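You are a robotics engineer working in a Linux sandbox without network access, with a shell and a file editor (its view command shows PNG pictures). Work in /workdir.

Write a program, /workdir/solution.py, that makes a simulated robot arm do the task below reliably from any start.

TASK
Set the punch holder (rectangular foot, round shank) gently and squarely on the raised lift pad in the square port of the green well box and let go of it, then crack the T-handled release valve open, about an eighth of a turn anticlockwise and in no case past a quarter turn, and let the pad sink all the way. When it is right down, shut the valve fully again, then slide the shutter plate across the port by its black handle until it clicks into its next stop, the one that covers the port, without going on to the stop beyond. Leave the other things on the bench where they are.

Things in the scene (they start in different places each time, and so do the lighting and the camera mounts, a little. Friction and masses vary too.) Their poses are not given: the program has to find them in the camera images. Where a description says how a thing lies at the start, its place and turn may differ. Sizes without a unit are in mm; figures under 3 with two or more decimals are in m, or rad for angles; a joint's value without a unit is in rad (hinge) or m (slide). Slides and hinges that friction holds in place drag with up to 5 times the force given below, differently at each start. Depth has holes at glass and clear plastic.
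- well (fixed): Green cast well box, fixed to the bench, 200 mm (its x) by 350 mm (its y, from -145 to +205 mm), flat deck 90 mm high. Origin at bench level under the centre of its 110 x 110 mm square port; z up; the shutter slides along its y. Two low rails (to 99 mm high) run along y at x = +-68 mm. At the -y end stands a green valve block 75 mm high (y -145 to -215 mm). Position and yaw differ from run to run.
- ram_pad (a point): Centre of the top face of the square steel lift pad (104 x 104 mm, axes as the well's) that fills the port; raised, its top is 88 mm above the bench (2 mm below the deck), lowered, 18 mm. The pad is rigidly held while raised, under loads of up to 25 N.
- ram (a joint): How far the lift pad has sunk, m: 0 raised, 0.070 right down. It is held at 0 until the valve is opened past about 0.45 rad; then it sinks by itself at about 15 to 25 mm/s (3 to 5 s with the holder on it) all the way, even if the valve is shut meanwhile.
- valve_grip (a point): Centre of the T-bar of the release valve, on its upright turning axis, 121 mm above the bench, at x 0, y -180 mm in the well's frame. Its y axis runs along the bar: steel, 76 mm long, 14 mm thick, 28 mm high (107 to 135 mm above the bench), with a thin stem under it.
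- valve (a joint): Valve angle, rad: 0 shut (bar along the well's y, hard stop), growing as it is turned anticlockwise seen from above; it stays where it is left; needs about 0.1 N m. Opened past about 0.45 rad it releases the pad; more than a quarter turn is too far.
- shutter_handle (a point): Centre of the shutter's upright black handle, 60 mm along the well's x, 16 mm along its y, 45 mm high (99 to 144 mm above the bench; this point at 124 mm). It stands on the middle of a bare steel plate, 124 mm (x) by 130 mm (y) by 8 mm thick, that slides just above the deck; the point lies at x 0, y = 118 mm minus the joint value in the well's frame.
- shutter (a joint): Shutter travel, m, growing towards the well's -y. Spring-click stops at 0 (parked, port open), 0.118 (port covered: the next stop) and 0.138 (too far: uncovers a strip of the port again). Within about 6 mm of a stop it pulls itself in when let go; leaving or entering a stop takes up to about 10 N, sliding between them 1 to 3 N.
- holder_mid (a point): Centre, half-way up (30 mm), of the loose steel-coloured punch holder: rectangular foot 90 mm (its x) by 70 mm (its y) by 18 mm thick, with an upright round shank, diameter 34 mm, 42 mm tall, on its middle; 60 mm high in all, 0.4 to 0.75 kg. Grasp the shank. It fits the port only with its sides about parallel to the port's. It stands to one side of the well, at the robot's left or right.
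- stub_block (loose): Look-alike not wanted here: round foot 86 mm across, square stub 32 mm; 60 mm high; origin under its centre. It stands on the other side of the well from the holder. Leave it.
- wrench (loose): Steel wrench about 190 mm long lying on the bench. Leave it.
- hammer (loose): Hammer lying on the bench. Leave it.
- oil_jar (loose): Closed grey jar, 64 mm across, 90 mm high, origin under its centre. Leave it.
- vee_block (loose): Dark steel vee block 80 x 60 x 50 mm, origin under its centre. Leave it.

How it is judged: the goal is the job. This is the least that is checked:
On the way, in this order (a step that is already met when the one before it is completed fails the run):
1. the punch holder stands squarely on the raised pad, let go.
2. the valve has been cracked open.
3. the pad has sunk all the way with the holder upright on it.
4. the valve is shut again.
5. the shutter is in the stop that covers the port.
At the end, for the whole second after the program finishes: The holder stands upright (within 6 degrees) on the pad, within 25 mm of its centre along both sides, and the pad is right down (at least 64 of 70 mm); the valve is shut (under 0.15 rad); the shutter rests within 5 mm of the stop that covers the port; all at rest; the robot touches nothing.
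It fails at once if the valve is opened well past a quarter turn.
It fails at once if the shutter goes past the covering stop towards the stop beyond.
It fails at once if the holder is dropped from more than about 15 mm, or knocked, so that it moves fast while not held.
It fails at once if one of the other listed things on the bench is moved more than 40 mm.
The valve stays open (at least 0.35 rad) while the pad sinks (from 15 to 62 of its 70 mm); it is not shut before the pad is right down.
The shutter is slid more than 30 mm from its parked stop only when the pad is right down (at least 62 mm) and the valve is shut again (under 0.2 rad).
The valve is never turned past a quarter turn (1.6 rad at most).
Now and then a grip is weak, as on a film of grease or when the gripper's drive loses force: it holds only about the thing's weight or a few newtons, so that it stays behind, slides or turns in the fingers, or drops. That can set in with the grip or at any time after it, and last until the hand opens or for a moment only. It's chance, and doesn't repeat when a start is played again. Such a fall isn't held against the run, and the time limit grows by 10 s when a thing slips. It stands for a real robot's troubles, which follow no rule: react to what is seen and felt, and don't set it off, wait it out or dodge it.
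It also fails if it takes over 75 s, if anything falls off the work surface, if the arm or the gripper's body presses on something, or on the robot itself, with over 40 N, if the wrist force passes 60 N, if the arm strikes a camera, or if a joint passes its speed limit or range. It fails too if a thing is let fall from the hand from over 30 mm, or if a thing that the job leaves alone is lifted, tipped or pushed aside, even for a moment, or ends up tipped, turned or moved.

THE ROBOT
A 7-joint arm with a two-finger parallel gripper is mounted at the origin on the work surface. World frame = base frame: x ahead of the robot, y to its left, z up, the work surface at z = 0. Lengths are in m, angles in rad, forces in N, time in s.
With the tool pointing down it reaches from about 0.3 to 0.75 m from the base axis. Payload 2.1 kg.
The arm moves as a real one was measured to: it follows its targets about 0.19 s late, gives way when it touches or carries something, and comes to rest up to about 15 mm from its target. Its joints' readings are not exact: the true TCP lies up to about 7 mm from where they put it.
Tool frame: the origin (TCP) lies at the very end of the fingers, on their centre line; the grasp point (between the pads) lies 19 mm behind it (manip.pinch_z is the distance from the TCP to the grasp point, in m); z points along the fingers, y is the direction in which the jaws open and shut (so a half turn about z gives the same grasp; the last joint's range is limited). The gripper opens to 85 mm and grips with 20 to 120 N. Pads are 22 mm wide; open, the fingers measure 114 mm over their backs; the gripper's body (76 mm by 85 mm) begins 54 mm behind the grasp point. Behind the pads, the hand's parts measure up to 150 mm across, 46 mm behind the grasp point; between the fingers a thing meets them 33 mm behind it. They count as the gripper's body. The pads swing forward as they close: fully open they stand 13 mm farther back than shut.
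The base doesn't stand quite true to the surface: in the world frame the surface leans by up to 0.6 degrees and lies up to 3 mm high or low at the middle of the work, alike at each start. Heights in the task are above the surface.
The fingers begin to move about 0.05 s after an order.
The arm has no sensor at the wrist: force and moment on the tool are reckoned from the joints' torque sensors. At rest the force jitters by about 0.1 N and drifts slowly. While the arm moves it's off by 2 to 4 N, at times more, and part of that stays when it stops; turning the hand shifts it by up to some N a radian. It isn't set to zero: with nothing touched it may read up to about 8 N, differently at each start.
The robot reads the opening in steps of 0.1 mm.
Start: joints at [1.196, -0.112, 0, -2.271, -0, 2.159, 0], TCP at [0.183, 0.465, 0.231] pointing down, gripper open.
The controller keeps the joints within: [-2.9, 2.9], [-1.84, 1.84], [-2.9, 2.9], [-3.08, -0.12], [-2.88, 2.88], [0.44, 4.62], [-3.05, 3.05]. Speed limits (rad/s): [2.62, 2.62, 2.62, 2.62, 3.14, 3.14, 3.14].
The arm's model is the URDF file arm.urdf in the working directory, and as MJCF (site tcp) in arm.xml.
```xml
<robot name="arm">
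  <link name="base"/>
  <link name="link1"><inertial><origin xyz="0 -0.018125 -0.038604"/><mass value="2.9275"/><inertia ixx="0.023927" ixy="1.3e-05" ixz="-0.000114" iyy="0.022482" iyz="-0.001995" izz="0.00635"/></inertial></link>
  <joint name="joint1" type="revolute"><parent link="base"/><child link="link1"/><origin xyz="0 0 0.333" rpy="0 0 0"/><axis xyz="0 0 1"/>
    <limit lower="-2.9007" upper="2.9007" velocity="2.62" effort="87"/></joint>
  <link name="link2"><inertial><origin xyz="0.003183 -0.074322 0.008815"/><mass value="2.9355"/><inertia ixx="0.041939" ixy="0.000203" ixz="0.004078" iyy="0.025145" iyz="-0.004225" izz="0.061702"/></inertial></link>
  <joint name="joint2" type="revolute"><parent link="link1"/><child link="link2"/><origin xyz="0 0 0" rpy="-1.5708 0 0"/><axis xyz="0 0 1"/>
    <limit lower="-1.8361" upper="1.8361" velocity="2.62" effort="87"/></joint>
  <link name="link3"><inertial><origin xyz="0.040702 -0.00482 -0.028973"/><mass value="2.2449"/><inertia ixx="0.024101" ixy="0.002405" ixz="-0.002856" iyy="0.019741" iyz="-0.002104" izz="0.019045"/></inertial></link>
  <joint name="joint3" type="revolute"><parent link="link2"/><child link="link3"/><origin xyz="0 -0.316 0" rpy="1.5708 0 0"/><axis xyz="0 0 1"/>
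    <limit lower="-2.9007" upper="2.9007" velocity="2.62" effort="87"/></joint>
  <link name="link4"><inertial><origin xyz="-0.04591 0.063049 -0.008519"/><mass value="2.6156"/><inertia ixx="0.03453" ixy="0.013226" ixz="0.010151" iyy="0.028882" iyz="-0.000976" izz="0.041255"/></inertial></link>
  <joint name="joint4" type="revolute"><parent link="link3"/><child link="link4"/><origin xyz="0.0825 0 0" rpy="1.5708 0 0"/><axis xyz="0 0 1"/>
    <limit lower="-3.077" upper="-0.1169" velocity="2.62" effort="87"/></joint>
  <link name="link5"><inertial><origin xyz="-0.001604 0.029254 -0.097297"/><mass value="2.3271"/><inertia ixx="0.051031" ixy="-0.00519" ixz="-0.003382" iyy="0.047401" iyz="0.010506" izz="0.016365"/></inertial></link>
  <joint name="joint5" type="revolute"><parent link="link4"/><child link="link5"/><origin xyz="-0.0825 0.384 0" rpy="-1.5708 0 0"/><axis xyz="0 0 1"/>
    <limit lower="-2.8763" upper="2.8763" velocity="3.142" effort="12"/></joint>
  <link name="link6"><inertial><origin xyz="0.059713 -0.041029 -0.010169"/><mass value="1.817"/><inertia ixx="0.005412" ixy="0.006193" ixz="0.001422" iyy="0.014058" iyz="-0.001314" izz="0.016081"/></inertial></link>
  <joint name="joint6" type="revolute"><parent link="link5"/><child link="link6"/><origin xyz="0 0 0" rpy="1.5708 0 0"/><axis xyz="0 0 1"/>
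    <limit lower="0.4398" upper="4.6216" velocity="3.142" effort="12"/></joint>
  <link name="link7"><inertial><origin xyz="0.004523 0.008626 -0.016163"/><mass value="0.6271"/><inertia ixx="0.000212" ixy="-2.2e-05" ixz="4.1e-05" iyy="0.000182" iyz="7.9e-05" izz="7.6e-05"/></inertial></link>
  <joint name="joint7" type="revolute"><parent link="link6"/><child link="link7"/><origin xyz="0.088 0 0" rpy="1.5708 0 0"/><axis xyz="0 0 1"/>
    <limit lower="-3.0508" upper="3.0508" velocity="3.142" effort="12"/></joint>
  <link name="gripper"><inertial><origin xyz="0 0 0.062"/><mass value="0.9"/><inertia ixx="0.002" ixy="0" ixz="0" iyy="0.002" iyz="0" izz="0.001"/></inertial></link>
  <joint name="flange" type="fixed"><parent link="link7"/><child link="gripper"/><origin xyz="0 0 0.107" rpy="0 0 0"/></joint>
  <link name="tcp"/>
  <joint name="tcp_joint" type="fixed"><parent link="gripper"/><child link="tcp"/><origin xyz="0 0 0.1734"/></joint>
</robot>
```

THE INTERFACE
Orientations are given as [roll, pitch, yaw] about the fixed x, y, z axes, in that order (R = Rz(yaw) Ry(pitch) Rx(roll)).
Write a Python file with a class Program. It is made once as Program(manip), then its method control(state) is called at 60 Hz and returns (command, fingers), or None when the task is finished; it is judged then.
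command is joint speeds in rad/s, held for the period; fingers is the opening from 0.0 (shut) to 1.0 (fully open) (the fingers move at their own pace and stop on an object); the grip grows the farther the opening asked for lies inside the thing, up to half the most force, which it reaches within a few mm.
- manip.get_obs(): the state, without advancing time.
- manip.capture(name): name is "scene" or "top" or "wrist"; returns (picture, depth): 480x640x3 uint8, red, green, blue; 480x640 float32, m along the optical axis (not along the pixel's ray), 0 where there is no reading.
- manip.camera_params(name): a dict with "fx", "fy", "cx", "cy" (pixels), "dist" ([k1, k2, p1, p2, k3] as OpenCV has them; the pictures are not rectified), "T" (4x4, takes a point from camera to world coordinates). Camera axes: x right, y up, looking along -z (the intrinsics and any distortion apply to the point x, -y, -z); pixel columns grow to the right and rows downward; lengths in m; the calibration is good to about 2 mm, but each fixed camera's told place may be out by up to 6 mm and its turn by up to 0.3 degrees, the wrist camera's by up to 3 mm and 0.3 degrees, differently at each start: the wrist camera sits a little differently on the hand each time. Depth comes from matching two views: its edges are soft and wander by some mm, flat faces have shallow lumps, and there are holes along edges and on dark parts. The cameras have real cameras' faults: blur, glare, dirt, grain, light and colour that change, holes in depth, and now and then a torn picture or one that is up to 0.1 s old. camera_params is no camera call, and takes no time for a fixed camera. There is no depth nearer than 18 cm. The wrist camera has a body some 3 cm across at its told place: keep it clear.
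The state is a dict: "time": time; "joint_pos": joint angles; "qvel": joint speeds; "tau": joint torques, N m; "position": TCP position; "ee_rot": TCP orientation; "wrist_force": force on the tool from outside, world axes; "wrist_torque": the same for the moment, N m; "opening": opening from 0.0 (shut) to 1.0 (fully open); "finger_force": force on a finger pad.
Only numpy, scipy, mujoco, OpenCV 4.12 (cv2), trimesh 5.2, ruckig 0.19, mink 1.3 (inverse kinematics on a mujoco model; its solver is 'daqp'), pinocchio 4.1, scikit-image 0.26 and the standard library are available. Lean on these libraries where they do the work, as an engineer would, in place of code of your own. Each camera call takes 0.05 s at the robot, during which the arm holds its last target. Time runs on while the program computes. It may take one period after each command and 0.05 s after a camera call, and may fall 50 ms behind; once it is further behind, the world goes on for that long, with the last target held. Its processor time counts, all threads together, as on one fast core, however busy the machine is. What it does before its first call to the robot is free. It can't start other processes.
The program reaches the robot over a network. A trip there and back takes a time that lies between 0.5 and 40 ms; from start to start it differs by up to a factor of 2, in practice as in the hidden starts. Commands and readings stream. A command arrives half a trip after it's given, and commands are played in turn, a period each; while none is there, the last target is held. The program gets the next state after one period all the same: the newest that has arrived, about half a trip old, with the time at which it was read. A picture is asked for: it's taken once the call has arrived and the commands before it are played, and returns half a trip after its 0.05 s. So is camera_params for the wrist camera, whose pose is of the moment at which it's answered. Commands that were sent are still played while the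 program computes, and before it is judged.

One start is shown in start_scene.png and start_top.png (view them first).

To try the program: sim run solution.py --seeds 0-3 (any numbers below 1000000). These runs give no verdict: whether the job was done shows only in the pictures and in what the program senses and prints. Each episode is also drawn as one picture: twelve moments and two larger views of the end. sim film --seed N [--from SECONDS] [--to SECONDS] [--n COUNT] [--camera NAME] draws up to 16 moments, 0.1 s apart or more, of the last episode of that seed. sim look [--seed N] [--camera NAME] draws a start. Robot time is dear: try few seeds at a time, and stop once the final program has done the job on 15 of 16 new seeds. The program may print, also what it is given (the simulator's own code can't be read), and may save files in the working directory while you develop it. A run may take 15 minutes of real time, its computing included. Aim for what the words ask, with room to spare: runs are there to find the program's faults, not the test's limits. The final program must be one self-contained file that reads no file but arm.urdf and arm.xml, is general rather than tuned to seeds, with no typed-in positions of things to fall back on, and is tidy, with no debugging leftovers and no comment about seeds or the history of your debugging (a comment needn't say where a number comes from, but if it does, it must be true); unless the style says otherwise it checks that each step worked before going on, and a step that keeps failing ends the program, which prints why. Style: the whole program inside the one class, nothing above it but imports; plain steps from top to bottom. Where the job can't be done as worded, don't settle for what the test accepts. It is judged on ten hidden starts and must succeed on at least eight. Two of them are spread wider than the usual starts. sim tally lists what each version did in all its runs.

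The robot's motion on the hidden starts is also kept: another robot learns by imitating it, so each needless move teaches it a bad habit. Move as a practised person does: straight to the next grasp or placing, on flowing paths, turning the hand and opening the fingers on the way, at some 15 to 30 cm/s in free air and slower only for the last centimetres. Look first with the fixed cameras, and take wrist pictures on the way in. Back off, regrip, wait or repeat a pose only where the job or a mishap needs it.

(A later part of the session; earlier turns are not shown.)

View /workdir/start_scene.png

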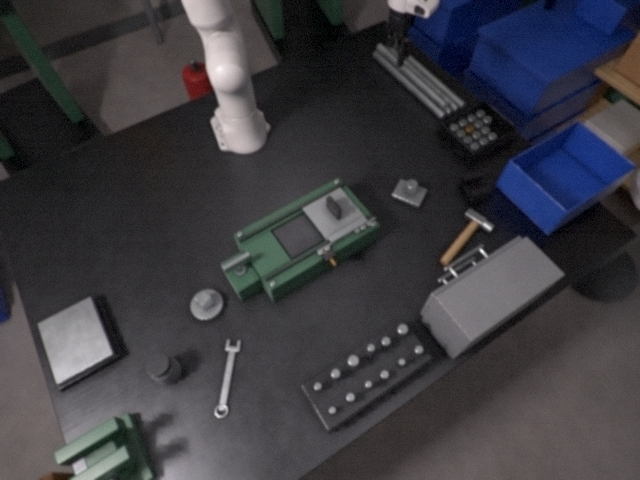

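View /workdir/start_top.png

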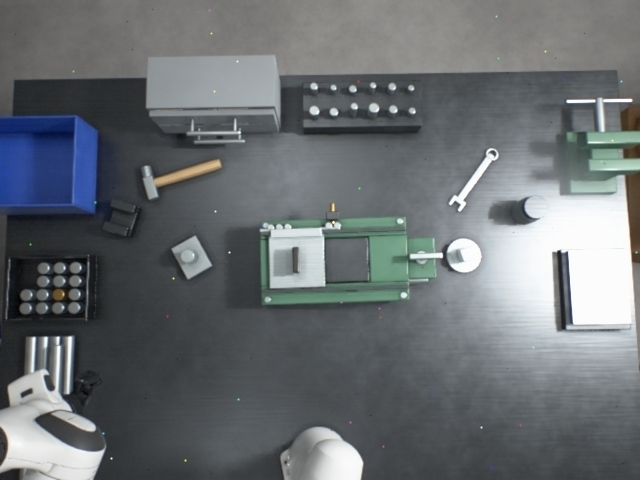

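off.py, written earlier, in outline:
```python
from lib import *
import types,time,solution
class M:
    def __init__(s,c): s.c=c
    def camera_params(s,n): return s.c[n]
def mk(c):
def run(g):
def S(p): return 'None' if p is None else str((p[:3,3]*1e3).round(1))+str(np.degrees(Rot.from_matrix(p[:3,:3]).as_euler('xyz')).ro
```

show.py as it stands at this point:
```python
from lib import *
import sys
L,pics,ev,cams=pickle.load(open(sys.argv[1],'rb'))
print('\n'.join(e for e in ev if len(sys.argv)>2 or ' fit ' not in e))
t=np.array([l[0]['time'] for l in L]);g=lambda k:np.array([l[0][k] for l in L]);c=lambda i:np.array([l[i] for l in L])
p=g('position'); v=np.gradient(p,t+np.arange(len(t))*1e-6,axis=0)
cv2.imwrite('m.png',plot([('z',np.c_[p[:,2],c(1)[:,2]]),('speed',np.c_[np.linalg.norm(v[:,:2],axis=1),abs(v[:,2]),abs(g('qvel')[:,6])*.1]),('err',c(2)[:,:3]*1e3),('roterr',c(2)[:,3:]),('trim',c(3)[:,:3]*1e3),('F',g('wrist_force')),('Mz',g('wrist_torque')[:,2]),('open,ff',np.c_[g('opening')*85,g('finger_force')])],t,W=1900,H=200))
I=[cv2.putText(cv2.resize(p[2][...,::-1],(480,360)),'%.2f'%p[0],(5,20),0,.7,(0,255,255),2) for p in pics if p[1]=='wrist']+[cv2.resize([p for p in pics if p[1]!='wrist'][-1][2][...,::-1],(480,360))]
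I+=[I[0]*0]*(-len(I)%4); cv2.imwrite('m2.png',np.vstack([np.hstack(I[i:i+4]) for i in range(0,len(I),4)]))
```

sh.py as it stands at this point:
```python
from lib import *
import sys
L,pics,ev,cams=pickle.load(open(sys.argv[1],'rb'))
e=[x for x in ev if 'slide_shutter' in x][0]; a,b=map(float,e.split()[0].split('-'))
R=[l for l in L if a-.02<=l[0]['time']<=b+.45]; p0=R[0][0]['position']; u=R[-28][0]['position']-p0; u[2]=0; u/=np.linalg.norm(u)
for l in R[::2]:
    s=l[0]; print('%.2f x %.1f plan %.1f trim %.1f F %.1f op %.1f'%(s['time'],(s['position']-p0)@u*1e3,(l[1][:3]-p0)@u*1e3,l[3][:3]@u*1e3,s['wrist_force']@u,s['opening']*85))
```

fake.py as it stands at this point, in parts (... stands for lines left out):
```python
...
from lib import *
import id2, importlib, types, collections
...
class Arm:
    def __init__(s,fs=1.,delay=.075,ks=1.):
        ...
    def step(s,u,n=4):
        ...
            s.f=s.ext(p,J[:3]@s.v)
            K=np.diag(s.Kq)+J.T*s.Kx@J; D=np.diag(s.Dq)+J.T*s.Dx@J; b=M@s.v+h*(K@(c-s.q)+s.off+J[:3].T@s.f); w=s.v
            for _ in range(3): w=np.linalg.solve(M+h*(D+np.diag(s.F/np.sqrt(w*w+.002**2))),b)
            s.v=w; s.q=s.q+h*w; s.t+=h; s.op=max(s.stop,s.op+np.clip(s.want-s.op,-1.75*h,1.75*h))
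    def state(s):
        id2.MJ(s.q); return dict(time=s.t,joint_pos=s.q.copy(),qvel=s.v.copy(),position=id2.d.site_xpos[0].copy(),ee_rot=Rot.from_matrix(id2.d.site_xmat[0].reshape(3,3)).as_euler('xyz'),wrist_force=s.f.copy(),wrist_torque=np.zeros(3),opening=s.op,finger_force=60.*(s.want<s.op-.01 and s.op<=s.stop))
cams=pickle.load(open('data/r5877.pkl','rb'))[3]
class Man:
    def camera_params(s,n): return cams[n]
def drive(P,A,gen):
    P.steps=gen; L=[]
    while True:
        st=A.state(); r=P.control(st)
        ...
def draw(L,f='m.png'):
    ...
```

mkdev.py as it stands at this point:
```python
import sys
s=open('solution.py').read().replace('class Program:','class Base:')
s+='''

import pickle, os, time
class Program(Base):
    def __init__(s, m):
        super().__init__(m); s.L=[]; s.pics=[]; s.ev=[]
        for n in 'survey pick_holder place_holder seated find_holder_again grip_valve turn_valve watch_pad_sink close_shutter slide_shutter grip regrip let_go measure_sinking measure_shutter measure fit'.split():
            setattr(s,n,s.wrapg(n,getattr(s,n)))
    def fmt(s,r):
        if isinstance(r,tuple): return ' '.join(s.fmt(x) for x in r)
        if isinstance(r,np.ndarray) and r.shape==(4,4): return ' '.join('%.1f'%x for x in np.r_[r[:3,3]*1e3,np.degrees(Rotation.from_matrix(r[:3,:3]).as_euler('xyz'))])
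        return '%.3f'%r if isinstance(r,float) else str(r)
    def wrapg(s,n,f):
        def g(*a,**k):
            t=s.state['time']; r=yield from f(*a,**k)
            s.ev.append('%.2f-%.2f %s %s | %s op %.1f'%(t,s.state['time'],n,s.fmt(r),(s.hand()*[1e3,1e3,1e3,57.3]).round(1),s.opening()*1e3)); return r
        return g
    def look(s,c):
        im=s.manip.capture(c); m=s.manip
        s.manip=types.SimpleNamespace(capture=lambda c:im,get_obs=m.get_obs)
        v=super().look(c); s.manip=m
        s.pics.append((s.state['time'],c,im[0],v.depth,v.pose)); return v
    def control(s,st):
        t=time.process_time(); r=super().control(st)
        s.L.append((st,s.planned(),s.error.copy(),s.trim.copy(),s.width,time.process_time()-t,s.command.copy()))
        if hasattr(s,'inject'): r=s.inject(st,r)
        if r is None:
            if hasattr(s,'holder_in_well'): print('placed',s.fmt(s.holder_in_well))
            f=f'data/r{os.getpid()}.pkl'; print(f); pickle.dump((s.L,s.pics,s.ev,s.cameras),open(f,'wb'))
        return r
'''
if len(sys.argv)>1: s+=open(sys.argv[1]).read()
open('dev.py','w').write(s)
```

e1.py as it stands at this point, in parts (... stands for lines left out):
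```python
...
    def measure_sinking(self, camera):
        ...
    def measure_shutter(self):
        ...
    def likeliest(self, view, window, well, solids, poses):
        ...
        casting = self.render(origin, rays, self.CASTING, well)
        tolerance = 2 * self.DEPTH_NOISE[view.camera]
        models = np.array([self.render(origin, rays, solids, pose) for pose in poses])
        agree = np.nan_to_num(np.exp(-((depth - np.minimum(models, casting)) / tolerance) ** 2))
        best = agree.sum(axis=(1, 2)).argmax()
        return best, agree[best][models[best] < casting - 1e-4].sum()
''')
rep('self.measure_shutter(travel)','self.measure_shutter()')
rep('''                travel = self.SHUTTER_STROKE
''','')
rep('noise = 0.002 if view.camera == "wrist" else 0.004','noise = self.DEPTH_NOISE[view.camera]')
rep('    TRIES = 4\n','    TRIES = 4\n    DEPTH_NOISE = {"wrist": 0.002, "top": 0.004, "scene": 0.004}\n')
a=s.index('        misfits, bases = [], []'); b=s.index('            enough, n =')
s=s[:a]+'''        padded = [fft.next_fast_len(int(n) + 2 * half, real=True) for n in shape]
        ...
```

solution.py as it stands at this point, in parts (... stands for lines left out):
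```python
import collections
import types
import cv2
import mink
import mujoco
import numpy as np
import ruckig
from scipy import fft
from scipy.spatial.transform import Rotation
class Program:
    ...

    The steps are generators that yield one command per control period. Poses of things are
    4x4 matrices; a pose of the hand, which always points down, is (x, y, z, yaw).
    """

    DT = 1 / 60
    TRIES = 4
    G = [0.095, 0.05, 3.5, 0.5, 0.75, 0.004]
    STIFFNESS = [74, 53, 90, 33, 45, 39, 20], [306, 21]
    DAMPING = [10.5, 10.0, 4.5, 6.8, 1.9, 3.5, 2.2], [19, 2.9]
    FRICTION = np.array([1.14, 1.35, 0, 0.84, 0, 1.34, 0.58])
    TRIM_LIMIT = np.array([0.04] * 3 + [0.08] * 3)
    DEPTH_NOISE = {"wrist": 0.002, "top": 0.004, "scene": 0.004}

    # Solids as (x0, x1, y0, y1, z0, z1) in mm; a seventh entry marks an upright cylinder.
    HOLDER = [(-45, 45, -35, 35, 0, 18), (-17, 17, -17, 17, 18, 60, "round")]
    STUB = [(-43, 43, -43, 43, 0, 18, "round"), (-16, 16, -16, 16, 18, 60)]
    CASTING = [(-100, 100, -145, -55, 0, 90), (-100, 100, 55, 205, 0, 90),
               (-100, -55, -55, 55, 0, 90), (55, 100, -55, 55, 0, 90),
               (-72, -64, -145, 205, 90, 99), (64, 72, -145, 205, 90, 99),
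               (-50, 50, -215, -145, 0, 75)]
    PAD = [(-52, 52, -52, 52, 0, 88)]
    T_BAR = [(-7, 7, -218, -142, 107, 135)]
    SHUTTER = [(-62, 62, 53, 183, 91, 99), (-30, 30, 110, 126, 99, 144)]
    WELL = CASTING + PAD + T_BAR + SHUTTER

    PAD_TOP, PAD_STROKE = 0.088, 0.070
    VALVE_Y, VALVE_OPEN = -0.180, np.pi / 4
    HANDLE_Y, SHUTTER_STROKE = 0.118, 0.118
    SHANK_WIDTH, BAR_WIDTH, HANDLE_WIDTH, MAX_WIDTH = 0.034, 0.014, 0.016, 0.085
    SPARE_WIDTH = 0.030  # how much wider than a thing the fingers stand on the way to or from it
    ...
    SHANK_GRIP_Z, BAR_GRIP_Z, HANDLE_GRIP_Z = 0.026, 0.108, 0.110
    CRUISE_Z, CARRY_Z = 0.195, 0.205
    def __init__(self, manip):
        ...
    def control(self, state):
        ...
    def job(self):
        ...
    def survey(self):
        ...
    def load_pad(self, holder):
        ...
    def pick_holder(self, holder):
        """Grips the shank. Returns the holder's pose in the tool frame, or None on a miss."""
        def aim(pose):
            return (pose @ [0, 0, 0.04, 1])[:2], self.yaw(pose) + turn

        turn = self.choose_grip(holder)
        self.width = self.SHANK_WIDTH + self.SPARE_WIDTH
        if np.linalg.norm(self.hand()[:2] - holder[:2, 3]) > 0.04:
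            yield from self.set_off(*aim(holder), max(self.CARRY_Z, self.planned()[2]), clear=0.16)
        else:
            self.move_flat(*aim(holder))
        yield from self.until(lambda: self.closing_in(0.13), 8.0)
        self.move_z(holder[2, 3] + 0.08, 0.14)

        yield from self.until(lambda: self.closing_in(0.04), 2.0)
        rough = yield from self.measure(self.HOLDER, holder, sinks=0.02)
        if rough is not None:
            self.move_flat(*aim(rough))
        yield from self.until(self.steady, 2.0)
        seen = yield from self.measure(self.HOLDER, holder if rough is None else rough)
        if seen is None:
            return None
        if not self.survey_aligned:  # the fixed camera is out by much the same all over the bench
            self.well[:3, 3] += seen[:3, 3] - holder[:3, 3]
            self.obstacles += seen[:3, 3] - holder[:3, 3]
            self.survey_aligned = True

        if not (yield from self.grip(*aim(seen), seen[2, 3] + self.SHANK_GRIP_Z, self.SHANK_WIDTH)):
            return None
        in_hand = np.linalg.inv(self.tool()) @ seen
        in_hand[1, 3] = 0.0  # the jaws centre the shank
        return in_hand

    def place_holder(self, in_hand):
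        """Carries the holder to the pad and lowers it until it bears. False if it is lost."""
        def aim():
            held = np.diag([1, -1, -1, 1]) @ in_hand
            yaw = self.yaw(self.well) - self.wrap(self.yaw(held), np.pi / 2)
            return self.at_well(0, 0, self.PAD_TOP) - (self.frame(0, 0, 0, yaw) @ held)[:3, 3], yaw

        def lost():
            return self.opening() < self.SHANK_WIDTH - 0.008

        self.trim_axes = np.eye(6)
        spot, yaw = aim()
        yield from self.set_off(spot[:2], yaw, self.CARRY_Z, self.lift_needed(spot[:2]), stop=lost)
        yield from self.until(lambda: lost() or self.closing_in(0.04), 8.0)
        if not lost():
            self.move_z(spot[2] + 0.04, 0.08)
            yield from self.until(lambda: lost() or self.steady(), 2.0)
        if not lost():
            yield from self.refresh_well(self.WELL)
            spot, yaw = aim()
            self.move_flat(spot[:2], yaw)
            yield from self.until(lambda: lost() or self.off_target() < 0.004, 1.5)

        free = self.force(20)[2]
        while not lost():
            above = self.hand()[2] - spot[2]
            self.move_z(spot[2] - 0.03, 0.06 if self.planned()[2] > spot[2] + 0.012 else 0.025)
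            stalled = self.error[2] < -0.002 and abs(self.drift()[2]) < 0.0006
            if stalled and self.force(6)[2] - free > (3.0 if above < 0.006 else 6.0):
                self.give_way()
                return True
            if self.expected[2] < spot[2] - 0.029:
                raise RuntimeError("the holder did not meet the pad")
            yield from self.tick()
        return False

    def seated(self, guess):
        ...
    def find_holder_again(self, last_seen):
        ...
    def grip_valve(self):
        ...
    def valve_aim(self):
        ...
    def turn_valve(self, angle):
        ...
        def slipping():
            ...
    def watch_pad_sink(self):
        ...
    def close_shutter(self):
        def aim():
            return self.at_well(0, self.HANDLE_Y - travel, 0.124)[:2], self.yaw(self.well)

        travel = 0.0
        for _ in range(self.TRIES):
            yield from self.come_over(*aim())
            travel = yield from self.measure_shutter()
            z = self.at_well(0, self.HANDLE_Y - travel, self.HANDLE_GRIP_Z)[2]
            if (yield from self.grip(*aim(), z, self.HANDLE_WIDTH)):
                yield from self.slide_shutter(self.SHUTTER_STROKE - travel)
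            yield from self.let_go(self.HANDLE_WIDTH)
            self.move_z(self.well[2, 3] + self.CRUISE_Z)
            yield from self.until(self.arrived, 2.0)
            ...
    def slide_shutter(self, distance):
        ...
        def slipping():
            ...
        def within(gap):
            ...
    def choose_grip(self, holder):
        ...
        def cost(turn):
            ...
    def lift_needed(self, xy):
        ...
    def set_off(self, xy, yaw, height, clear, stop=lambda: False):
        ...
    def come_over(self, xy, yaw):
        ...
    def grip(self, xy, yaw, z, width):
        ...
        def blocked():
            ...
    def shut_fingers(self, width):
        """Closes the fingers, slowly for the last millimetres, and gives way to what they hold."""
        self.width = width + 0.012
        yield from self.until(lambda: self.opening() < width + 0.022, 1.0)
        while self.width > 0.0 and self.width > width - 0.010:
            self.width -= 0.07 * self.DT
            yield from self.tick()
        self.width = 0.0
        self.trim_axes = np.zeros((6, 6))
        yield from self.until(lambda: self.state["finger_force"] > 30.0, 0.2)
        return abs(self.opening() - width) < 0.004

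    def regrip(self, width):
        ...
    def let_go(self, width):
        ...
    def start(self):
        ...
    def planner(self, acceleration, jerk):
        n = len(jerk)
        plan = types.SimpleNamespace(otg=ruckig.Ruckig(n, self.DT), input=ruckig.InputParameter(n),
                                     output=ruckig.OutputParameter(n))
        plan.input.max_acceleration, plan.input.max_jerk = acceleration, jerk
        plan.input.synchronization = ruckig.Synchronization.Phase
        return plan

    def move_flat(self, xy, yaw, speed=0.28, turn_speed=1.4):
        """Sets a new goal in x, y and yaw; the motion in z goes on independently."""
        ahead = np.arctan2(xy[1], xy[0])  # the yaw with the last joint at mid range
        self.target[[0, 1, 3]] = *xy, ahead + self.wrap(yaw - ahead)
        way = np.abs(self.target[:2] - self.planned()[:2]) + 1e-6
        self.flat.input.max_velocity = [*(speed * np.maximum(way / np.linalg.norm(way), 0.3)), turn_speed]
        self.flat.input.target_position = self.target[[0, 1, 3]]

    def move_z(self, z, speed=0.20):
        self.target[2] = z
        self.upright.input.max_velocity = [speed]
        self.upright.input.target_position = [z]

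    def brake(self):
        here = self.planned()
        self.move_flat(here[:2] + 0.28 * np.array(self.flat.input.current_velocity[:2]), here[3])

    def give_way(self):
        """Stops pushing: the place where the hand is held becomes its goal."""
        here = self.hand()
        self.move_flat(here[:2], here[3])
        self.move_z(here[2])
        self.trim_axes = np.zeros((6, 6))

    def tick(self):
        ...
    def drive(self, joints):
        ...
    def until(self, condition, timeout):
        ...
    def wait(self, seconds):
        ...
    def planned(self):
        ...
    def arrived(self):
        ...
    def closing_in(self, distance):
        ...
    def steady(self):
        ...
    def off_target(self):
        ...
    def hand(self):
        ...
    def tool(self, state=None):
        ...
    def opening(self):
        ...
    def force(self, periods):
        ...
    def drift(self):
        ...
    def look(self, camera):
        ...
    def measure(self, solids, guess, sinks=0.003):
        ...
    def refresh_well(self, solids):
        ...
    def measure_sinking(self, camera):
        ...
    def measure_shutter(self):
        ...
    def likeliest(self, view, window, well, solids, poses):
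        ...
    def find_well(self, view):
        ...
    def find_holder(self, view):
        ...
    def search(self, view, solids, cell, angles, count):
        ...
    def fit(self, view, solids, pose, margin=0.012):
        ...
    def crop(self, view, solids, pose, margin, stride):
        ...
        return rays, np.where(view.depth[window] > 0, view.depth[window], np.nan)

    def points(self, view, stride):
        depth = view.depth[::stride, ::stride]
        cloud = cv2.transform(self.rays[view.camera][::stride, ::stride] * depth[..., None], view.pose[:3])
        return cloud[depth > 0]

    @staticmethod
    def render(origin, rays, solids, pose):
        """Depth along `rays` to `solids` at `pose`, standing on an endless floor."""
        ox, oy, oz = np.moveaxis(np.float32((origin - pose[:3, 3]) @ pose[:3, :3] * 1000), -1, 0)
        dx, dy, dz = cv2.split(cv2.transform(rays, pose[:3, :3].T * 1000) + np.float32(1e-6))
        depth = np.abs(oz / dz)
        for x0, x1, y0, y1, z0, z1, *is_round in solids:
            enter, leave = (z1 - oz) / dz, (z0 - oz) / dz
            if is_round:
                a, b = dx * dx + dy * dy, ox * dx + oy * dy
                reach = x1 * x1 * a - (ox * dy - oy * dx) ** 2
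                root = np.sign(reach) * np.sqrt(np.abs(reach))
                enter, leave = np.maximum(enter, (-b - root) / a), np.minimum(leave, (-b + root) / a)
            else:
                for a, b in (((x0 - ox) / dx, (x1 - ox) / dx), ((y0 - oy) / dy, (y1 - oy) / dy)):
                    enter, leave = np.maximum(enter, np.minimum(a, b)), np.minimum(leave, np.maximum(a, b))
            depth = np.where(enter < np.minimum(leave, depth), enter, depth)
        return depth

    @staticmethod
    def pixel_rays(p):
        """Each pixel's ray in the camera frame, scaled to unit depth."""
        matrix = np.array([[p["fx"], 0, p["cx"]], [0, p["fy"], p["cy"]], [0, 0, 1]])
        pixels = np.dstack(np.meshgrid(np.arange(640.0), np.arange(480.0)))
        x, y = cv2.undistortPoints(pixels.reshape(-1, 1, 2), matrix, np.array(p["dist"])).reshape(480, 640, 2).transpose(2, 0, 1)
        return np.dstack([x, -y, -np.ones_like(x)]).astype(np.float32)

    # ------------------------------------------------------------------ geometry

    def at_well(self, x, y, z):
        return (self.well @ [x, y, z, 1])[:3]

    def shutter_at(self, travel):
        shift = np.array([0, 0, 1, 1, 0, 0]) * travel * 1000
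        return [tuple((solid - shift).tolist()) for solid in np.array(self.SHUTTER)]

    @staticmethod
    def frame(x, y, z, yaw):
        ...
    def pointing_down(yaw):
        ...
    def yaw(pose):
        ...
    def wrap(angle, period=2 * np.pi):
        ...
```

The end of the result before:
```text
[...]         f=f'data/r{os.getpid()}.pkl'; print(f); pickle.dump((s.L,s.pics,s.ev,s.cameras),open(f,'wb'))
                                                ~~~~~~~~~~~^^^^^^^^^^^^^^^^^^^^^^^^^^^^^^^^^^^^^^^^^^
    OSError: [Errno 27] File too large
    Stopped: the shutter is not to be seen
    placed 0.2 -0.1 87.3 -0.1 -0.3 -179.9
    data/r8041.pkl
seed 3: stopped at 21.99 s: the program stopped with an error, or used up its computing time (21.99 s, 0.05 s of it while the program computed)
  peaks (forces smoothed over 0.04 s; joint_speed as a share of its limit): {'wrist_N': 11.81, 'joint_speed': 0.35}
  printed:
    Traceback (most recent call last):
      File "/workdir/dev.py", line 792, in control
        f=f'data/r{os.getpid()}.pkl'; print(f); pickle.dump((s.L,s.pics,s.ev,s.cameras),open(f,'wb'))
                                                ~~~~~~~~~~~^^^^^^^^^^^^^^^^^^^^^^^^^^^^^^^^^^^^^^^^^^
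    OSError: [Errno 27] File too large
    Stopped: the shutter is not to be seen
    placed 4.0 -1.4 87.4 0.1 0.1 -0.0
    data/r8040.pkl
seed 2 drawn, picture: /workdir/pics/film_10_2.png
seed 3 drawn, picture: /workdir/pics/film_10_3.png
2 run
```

```bash
cd /workdir; rm -f data/r804*.pkl; sed -i "s/s.pics.append((s.state\['time'\],c,im\[0\],v.depth,v.pose)); return v/(c=='wrist' or sum(p[1]==c for p in s.pics)<2) and s.pics.append((s.state['time'],c,im[0],v.depth,v.pose)); return v/" mkdev.py; ulimit -f; cat > o2.py <<'E'
from off import *
L,pics,ev,cams=pickle.load(open('data/r5877.pkl','rb'))
P=mk(cams); W=P.frame(.505,.022,.003,np.radians(-7.4))
for t,c,im,D,T in pics:
    if c=='wrist' and t>20:
        v=V(c,D,T)
        for so in (P.CASTING+P.T_BAR,P.CASTING+P.T_BAR+P.shutter_at(0 if t<25 else .118)):
            w,m=run(P.fit(v,so,W)); print(t,S(w),m)
            tr=np.arange(-.004,.145,.001); win=P.crop(v,[(-25,25,-100,190,99,144)],w,0.,4); t0=time.process_time()
            b,px=P.likeliest(v,win,w,P.SHUTTER,[w@P.frame(0,-x,0,0) for x in tr]); print(tr[b],px,win[1].shape,time.process_time()-t0)
E
python o2.py; sim film --seed 2 --from 21.5 --to 23 --n 8 --camera wrist
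```

```text
unlimited
23.7833 [508.3  20.6   6.3][ 0.7 -2.7 -8.2] 0.7335791657063839
0.052000000000000005 118.2416 (34, 112) 0.05276185300000025
23.7833 [505.7  22.    3.5][-0.8 -0.9 -7.4] 0.9475500345065563
0.0 1589.6752 (36, 113) 0.056393434999999936
28.0083 [506.6  20.8   4.8][-0.9 -0.9 -7.6] 0.8226442135435328
0.118 1397.1262 (31, 145) 0.05732755499999964
28.0083 [506.6  20.8   4.7][-0.9 -0.9 -7.6] 0.9678249678249679
0.118 1398.196 (31, 145) 0.05770571499999999
picture: /workdir/pics/part_0_2.png
```

```bash
cd /workdir; cat > e5.py <<'E'
exec(open('ed.py').read())
body('measure_shutter','''
    def measure_shutter(self, guess):
        """The shutter's travel, from where it and the casting lie in one wrist picture."""
        travels = np.arange(-0.004, 0.145, 0.002)
        for start in (guess, guess, *np.linspace(0, self.SHUTTER_STROKE, 5)):
            view = self.look("wrist")
            shutter = [(x0, x1, y0 - 1000 * start, y1 - 1000 * start, z0, z1)
                       for x0, x1, y0, y1, z0, z1 in self.SHUTTER]
            well, match = yield from self.fit(view, self.CASTING + self.T_BAR + shutter, self.well)
            poses = [well @ self.frame(0, -travel, 0, 0) for travel in travels]
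            window = self.crop(view, [(-15, 15, -100, 190, 99, 144)], well, 0.0, 4)
            best, pixels = self.likeliest(view, window, well, self.SHUTTER, poses)
            if match > 0.8 and pixels > 300:
                well[2, 3] = max(well[2, 3], self.well[2, 3] - 0.003)
                self.well = well
                return travels[best]
        raise RuntimeError("the shutter is not to be seen")
''')
a=s.index('    def shutter_at'); b=s.index('    @staticmethod\n    def frame'); s=s[:a]+s[b:]
rep('self.measure_shutter()','self.measure_shutter(travel)')
rep('''STROKE - travel)
''','''STROKE - travel)
                travel = self.SHUTTER_STROKE
''')
rep('''        for x0, x1, y0, y1, z0, z1, *is_round in solids:
''','''        for solid in solids:
            x0, x1, y0, y1, z0, z1 = map(float, solid[:6])
''');rep('if is_round:','if "round" in solid[6:]:')
save()
E
python e5.py; python mkdev.py; sim run dev.py --seeds 2-3
```

```text
seed 2: ran (25.35 s, 0.06 s of it while the program computed)
  peaks (forces smoothed over 0.04 s; joint_speed as a share of its limit): {'wrist_N': 11.78, 'joint_speed': 0.35}
  printed:
    Done after 24.1 s
    placed -0.2 -0.2 87.3 -0.1 -0.2 -179.9
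    data/r13354.pkl
seed 3: ran (27.21 s, 0.11 s of it while the program computed)
  peaks (forces smoothed over 0.04 s; joint_speed as a share of its limit): {'wrist_N': 10.59, 'joint_speed': 0.35}
  printed:
    Done after 25.9 s
    placed 3.7 -0.9 87.4 0.1 0.1 0.4
    data/r13355.pkl
seed 2 drawn, picture: /workdir/pics/film_12_2.png
seed 3 drawn, picture: /workdir/pics/film_12_3.png
2 run
```

```bash
cd /workdir; python show.py data/r13354.pkl | grep -v sinking; cp m.png m3.png; python show.py data/r13355.pkl a| grep -v sinking | awk '{split($1,a,"-"); if (a[1]<15 || a[1]>20.5) print}'; python sh.py data/r13355.pkl | tail -28
```

View /workdir/m.png

View /workdir/m2.png

```text
0.00-0.25 survey 484.3 408.2 0.2 0.3 0.1 165.6 | [182.9 464.9 229.8  68.5] op 85.0
1.48-1.57 measure 504.0 398.1 -3.1 -0.0 0.5 161.0 | [425.  418.4 218.4   1.5] op 64.0
2.27-2.36 measure 488.2 410.7 -0.7 0.1 0.7 166.4 | [505.  398.1 116.5 -18.9] op 64.0
2.36-4.12 grip True | [487.3 410.6  25.6 -13.6] op 32.5
0.25-4.12 pick_holder 0.8 0.0 26.3 -179.9 -0.7 -180.0 | [487.3 410.6  25.6 -13.6] op 32.5
6.67-6.76 measure 521.2 78.7 2.8 -0.5 -1.0 -10.5 | [520.4  85.8 175.1  -9.5] op 32.5
4.12-8.49 place_holder True | [519.6  79.8 116.6 -10.6] op 32.5
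8.49-8.61 let_go None | [520.1  79.9 115.5 -10.6] op 40.8
9.14-9.27 seated True | [520.1  78.9 180.5 -11.3] op 64.0
10.78-10.87 measure 521.8 73.8 1.1 -1.1 -0.9 -10.2 | [ 485.   -95.5  182.1 -100.4] op 46.0
10.87-12.12 grip True | [ 486.8 -100.7  112.5 -100.2] op 13.0
9.27-12.12 grip_valve None | [ 486.8 -100.7  112.5 -100.2] op 13.0
12.12-13.43 turn_valve None | [ 488.3 -100.5  112.5  -55.9] op 13.0
13.43-16.21 watch_pad_sink None | [ 488.3 -100.5  112.5  -55.8] op 13.0
16.21-17.51 turn_valve None | [ 486.9 -100.7  112.5 -101.2] op 13.0
17.51-17.62 let_go None | [ 486.5 -100.6  111.7 -101.6] op 21.3
19.76-19.84 measure_shutter 0.000 | [540.7 192.2 182.8 -10.4] op 46.0
19.84-21.09 grip True | [538.9 198.  111.6 -10.6] op 15.3
21.09-22.88 slide_shutter None | [519.8  82.9 112.7 -10.5] op 15.3
22.88-22.99 let_go None | [518.7  80.4 112.  -10.6] op 23.6
23.96-24.05 measure_shutter 0.118 | [517.1  81.9 197.4 -10.6] op 46.0
17.62-24.05 close_shutter None | [517.1  81.9 197.4 -10.6] op 46.0
0.01-0.15 fit 450.4 5.9 0.8 -0.6 0.1 -7.7 0.984 | [183.  465.1 230.   68.5] op 85.0
0.15-0.18 fit 559.8 -333.0 3.4 0.8 -0.0 35.1 0.996 | [183.  465.1 230.   68.5] op 85.0
0.18-0.22 fit 492.1 380.9 -5.6 0.4 0.5 42.5 0.891 | [182.9 465.  230.   68.5] op 85.0
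0.22-0.25 fit 466.8 121.5 89.3 0.5 -2.2 66.8 0.512 | [182.9 464.9 229.9  68.5] op 85.0
0.01-0.25 survey 559.8 -333.0 3.4 0.8 -0.0 35.1 | [182.9 464.9 229.9  68.5] op 85.0
3.52-3.61 fit 560.8 -338.1 9.5 -1.3 0.5 33.8 0.996 | [ 535.2 -280.5  217.8   37.4] op 64.0
3.52-3.61 measure 560.8 -338.1 9.5 -1.3 0.5 33.8 | [ 535.2 -280.5  217.8   37.4] op 64.0
4.28-4.38 fit 561.2 -336.9 6.9 -1.5 0.6 34.0 0.997 | [ 560.8 -339.8  119.3   33.7] op 64.0
4.28-4.38 measure 561.2 -336.9 6.9 -1.5 0.6 34.0 | [ 560.8 -339.8  119.3   33.7] op 64.0
4.38-5.76 grip True | [ 561.1 -335.6   33.1   34.1] op 32.5
0.25-5.76 pick_holder -0.5 0.0 26.3 178.6 -0.6 0.1 | [ 561.1 -335.6   33.1   34.1] op 32.5
8.34-8.43 fit 457.1 6.5 4.9 -1.0 -0.9 -8.4 0.949 | [450.3   2.8 179.   -7.7] op 32.5
8.34-8.43 measure 457.1 6.5 4.9 -1.0 -0.9 -8.4 | [450.3   2.8 179.   -7.7] op 32.5
5.76-10.20 place_holder True | [457.6   8.4 117.7  -8.4] op 32.5
10.20-10.33 let_go None | [458.2   8.4 116.1  -8.4] op 42.0
10.85-10.94 fit 459.2 7.6 92.1 -0.9 -0.8 -8.1 0.985 | [458.4   8.4 176.1  -8.7] op 64.0
10.94-10.97 fit 456.7 7.4 4.7 -0.9 -0.8 -8.5 0.856 | [457.6   8.2 181.5  -9. ] op 64.0
10.85-10.97 seated True | [457.6   8.2 181.5  -9. ] op 64.0
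12.47-12.57 fit 458.2 4.7 2.5 -1.3 -0.5 -8.2 0.987 | [ 429.8 -168.9  184.7  -98.5] op 46.0
12.47-12.57 measure 458.2 4.7 2.5 -1.3 -0.5 -8.2 | [ 429.8 -168.9  184.7  -98.5] op 46.0
12.57-13.83 grip True | [ 431.6 -170.8  114.4  -98.1] op 13.0
10.97-13.83 grip_valve None | [ 431.6 -170.8  114.4  -98.1] op 13.0
13.83-15.15 turn_valve None | [ 431.7 -170.7  114.4  -53.8] op 13.0
21.59-21.68 fit 456.4 8.6 5.4 -0.8 -0.9 -8.2 0.944 | [475.3 124.7 184.2  -8.2] op 46.0
21.59-21.68 measure_shutter 0.000 | [475.3 124.7 184.2  -8.2] op 46.0
21.68-22.92 grip True | [471.2 128.3 113.4  -8.2] op 15.2
22.92-24.68 slide_shutter None | [456.3  12.9 114.5  -8.2] op 15.2
24.68-24.80 let_go None | [455.4  10.8 114.   -8.4] op 22.3
25.77-25.86 fit 457.2 6.7 4.9 -1.0 -0.9 -8.3 0.963 | [454.1  11.5 200.9  -8.1] op 46.0
25.77-25.86 measure_shutter 0.118 | [454.1  11.5 200.9  -8.1] op 46.0
24.22 x 86.5 plan 101.7 trim 8.3 F -3.3 op 15.2
24.25 x 89.4 plan 104.5 trim 8.3 F -3.8 op 15.2
24.28 x 92.2 plan 107.3 trim 8.2 F -3.7 op 15.2
24.32 x 95.1 plan 110.1 trim 8.2 F -4.0 op 15.2
24.35 x 98.0 plan 112.7 trim 8.2 F -3.9 op 15.2
24.38 x 100.6 plan 114.9 trim 8.3 F -8.1 op 15.2
24.42 x 102.4 plan 116.5 trim 8.9 F -7.7 op 15.2
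24.45 x 104.0 plan 117.4 trim 9.8 F -6.3 op 15.2
24.48 x 105.4 plan 117.8 trim 10.7 F -5.2 op 15.2
24.52 x 107.1 plan 118.0 trim 9.3 F -4.9 op 15.2
24.55 x 108.9 plan 118.0 trim 6.5 F -3.9 op 15.2
24.58 x 111.1 plan 118.0 trim 4.5 F -2.5 op 15.2
24.62 x 113.3 plan 118.0 trim 3.1 F 1.5 op 15.2
24.65 x 115.1 plan 118.0 trim 2.2 F 2.2 op 15.2
24.68 x 116.4 plan 118.0 trim 1.5 F 2.3 op 15.2
24.72 x 117.3 plan 118.0 trim 1.0 F 3.2 op 15.2
24.75 x 118.1 plan 118.0 trim 0.7 F 3.9 op 15.8
24.78 x 118.5 plan 118.0 trim 0.5 F 2.4 op 19.9
24.82 x 118.6 plan 118.0 trim 0.4 F 1.1 op 24.7
24.85 x 118.6 plan 118.0 trim 0.3 F 1.4 op 29.7
24.88 x 118.6 plan 118.0 trim 0.3 F 1.5 op 34.7
24.92 x 118.6 plan 118.0 trim 0.2 F 1.4 op 39.6
24.95 x 118.6 plan 118.0 trim 0.1 F 1.4 op 44.5
24.98 x 118.6 plan 118.0 trim 0.0 F 1.3 op 45.8
25.02 x 118.6 plan 118.0 trim -0.0 F 1.0 op 46.0
25.05 x 118.5 plan 118.0 trim -0.0 F 0.5 op 46.0
25.08 x 118.3 plan 118.0 trim 0.0 F 1.1 op 46.0
25.12 x 118.1 plan 118.0 trim 0.1 F 0.6 op 46.0
```

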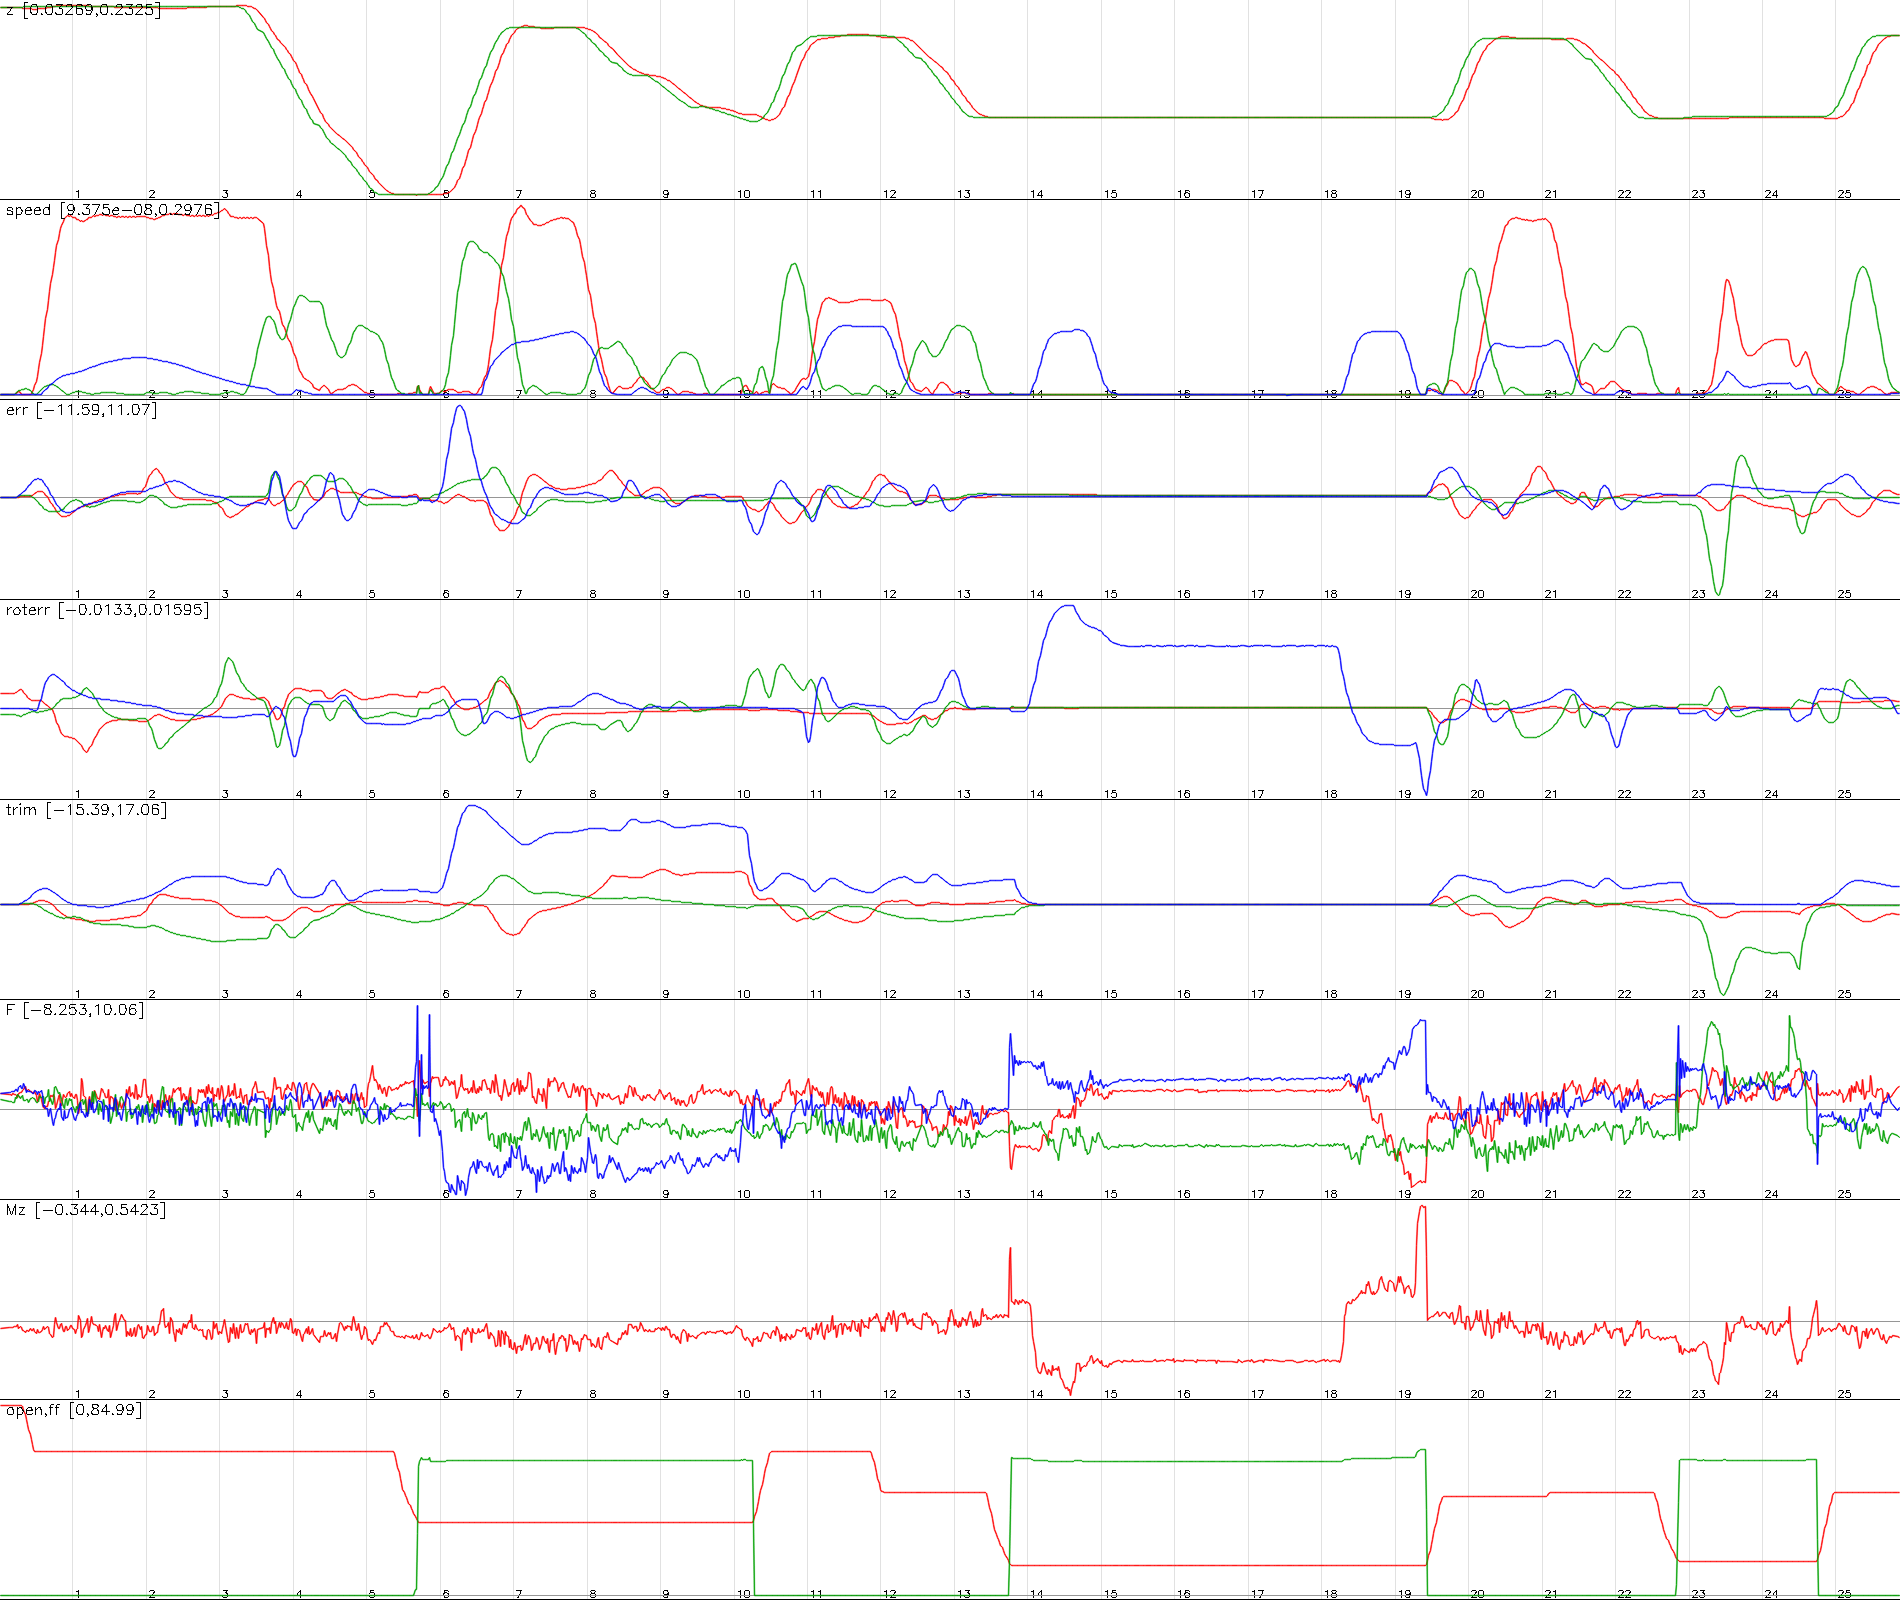

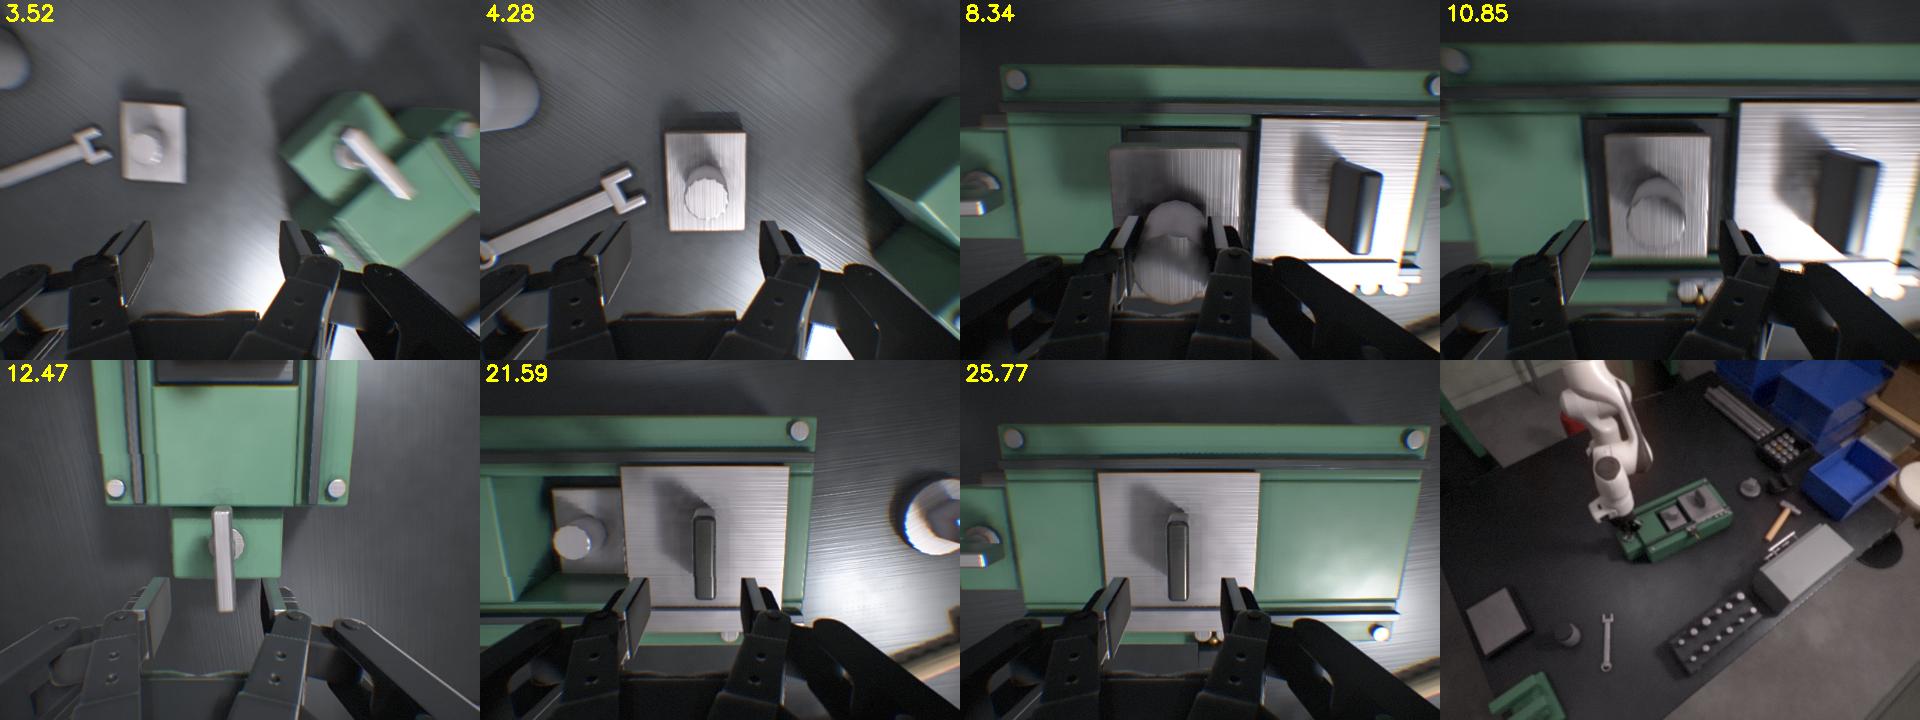

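```bash
cd /workdir; cat > e6.py <<'E'
exec(open('ed.py').read())
rep('''        yield from self.until(lambda: self.closing_in(0.04), 2.0)
        rough''','''        yield from self.until(lambda: self.off_target() < 0.008, 2.0)
        rough''')
rep('self.move_z(holder[2, 3] + 0.08, 0.14)','self.move_z(holder[2, 3] + 0.08, 0.13)')
rep('''            self.move_z(spot[2] - 0.03, 0.06 if self.planned()[2] > spot[2] + 0.012 else 0.025)
''','''            self.lower(np.clip(2.5 * (self.planned()[2] - spot[2]), 0.025, 0.065))
''')
rep('''        self.upright.input.max_velocity = [speed]
        self.upright.input.target_position = [z]
''','''        plan = self.upright.input
        plan.control_interface = ruckig.ControlInterface.Position
        plan.max_velocity, plan.target_position, plan.target_velocity = [speed], [z], [0.0]

    def lower(self, speed):
        self.upright.input.control_interface = ruckig.ControlInterface.Velocity
        self.upright.input.target_velocity = [-speed]
''')
rep('''            yield from self.tick()
        return False
''','''            yield from self.tick()
        self.brake()
        return False
''')
rep('''here[3])

    def give_way''','''here[3])
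        self.move_z(here[2] + 0.2 * self.upright.input.current_velocity[0])

    def give_way''')
rep('spot[2] - 0.029','spot[2] - 0.025')
rep('turn_speed=1.4','turn_speed=1.6')
rep('self.move_z(spot[2] + 0.04, 0.08)','self.move_z(spot[2] + 0.03, 0.08)')
rep('''    G = [0.095, 0.05, 3.5, 0.5, 0.75, 0.004]
''','')
rep('self.G[0]','self.DELAY');rep('self.G[1]','self.LAG');rep('self.G[2]','3.5');rep('self.G[3]','0.5');rep('self.G[4]','0.75');rep('self.G[5]','0.004')
a=s.index('    STIFFNESS =');b=s.index('    # Solids as')
s=s[:a]+'''    DEPTH_NOISE = {"wrist": 0.002, "top": 0.004, "scene": 0.004}

    # The arm's servo: springs and dampers at the joints and at the tool (shifting, turning).
    STIFFNESS = [74, 53, 90, 33, 45, 39, 20], [306, 21]
    DAMPING = [10.5, 10.0, 4.5, 6.8, 1.9, 3.5, 2.2], [19, 2.9]
    FRICTION = np.array([1.14, 1.35, 0, 0.84, 0, 1.34, 0.58])
    DELAY, LAG = 0.095, 0.05
    TRIM_LIMIT = np.array([0.05] * 3 + [0.08] * 3)

'''+s[b:]
save()
E
python e6.py; python mkdev.py; rm data/r1335*; sim run dev.py --seeds 4-11
```

```text
seed 4: ran (24.96 s, 0.12 s of it while the program computed)
  peaks (forces smoothed over 0.04 s; joint_speed as a share of its limit): {'wrist_N': 12.13, 'joint_speed': 0.42}
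  printed:
    Done after 23.6 s
    placed 0.4 -1.3 87.3 -0.1 -0.3 179.6
    data/r18004.pkl
seed 5: ran (26.39 s, 0.12 s of it while the program computed)
  peaks (forces smoothed over 0.04 s; joint_speed as a share of its limit): {'wrist_N': 11.42, 'joint_speed': 0.42}
  printed:
    Done after 25.1 s
    placed 0.2 -0.4 87.3 -0.1 -0.3 -179.6
    data/r18008.pkl
seed 6: ran (26.71 s, 0.05 s of it while the program computed)
  peaks (forces smoothed over 0.04 s; joint_speed as a share of its limit): {'wrist_N': 11.51, 'joint_speed': 0.41}
  printed:
    Done after 25.4 s
    placed 3.8 -0.4 87.3 0.3 0.4 -0.2
    data/r18009.pkl
seed 7: ran (26.84 s, 0.07 s of it while the program computed)
  peaks (forces smoothed over 0.04 s; joint_speed as a share of its limit): {'wrist_N': 10.78, 'joint_speed': 0.41}
  printed:
    Done after 25.5 s
    placed 3.6 -1.9 87.5 0.1 0.0 -0.4
    data/r18010.pkl
seed 8: ran (25.32 s, 0.12 s of it while the program computed)
  peaks (forces smoothed over 0.04 s; joint_speed as a share of its limit): {'wrist_N': 9.98, 'joint_speed': 0.43}
  printed:
    Done after 24.0 s
    placed -0.5 -1.9 87.4 0.1 0.3 -0.4
    data/r24670.pkl
seed 9: ran (27.28 s, 0.09 s of it while the program computed)
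  peaks (forces smoothed over 0.04 s; joint_speed as a share of its limit): {'wrist_N': 10.78, 'joint_speed': 0.39}
  printed:
    Done after 26.0 s
    placed 2.1 0.3 87.3 -0.1 -0.4 179.8
    data/r24726.pkl
seed 10: ran (29.82 s, 0.21 s of it while the program computed)
  peaks (forces smoothed over 0.04 s; joint_speed as a share of its limit): {'wrist_N': 10.88, 'joint_speed': 0.42}
  printed:
    The holder is not squarely on the pad: looking for it
    Done after 28.4 s
    placed 1.7 -3.8 87.3 0.2 0.3 -0.3
    data/r24729.pkl
seed 11: ran (24.92 s, 0.07 s of it while the program computed)
  peaks (forces smoothed over 0.04 s; joint_speed as a share of its limit): {'wrist_N': 10.29, 'joint_speed': 0.43}
  printed:
    Done after 23.6 s
    placed 0.3 -0.1 87.3 0.2 0.3 0.2
    data/r24732.pkl
seed 4 drawn, picture: /workdir/pics/film_20_4.png
seed 5 drawn, picture: /workdir/pics/film_20_5.png
seed 6 drawn, picture: /workdir/pics/film_20_6.png
seed 7 drawn, picture: /workdir/pics/film_20_7.png
seed 8 drawn, picture: /workdir/pics/film_20_8.png
seed 9 drawn, picture: /workdir/pics/film_20_9.png
seed 10 drawn, picture: /workdir/pics/film_20_10.png
seed 11 drawn, picture: /workdir/pics/film_20_11.png
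8 run
```

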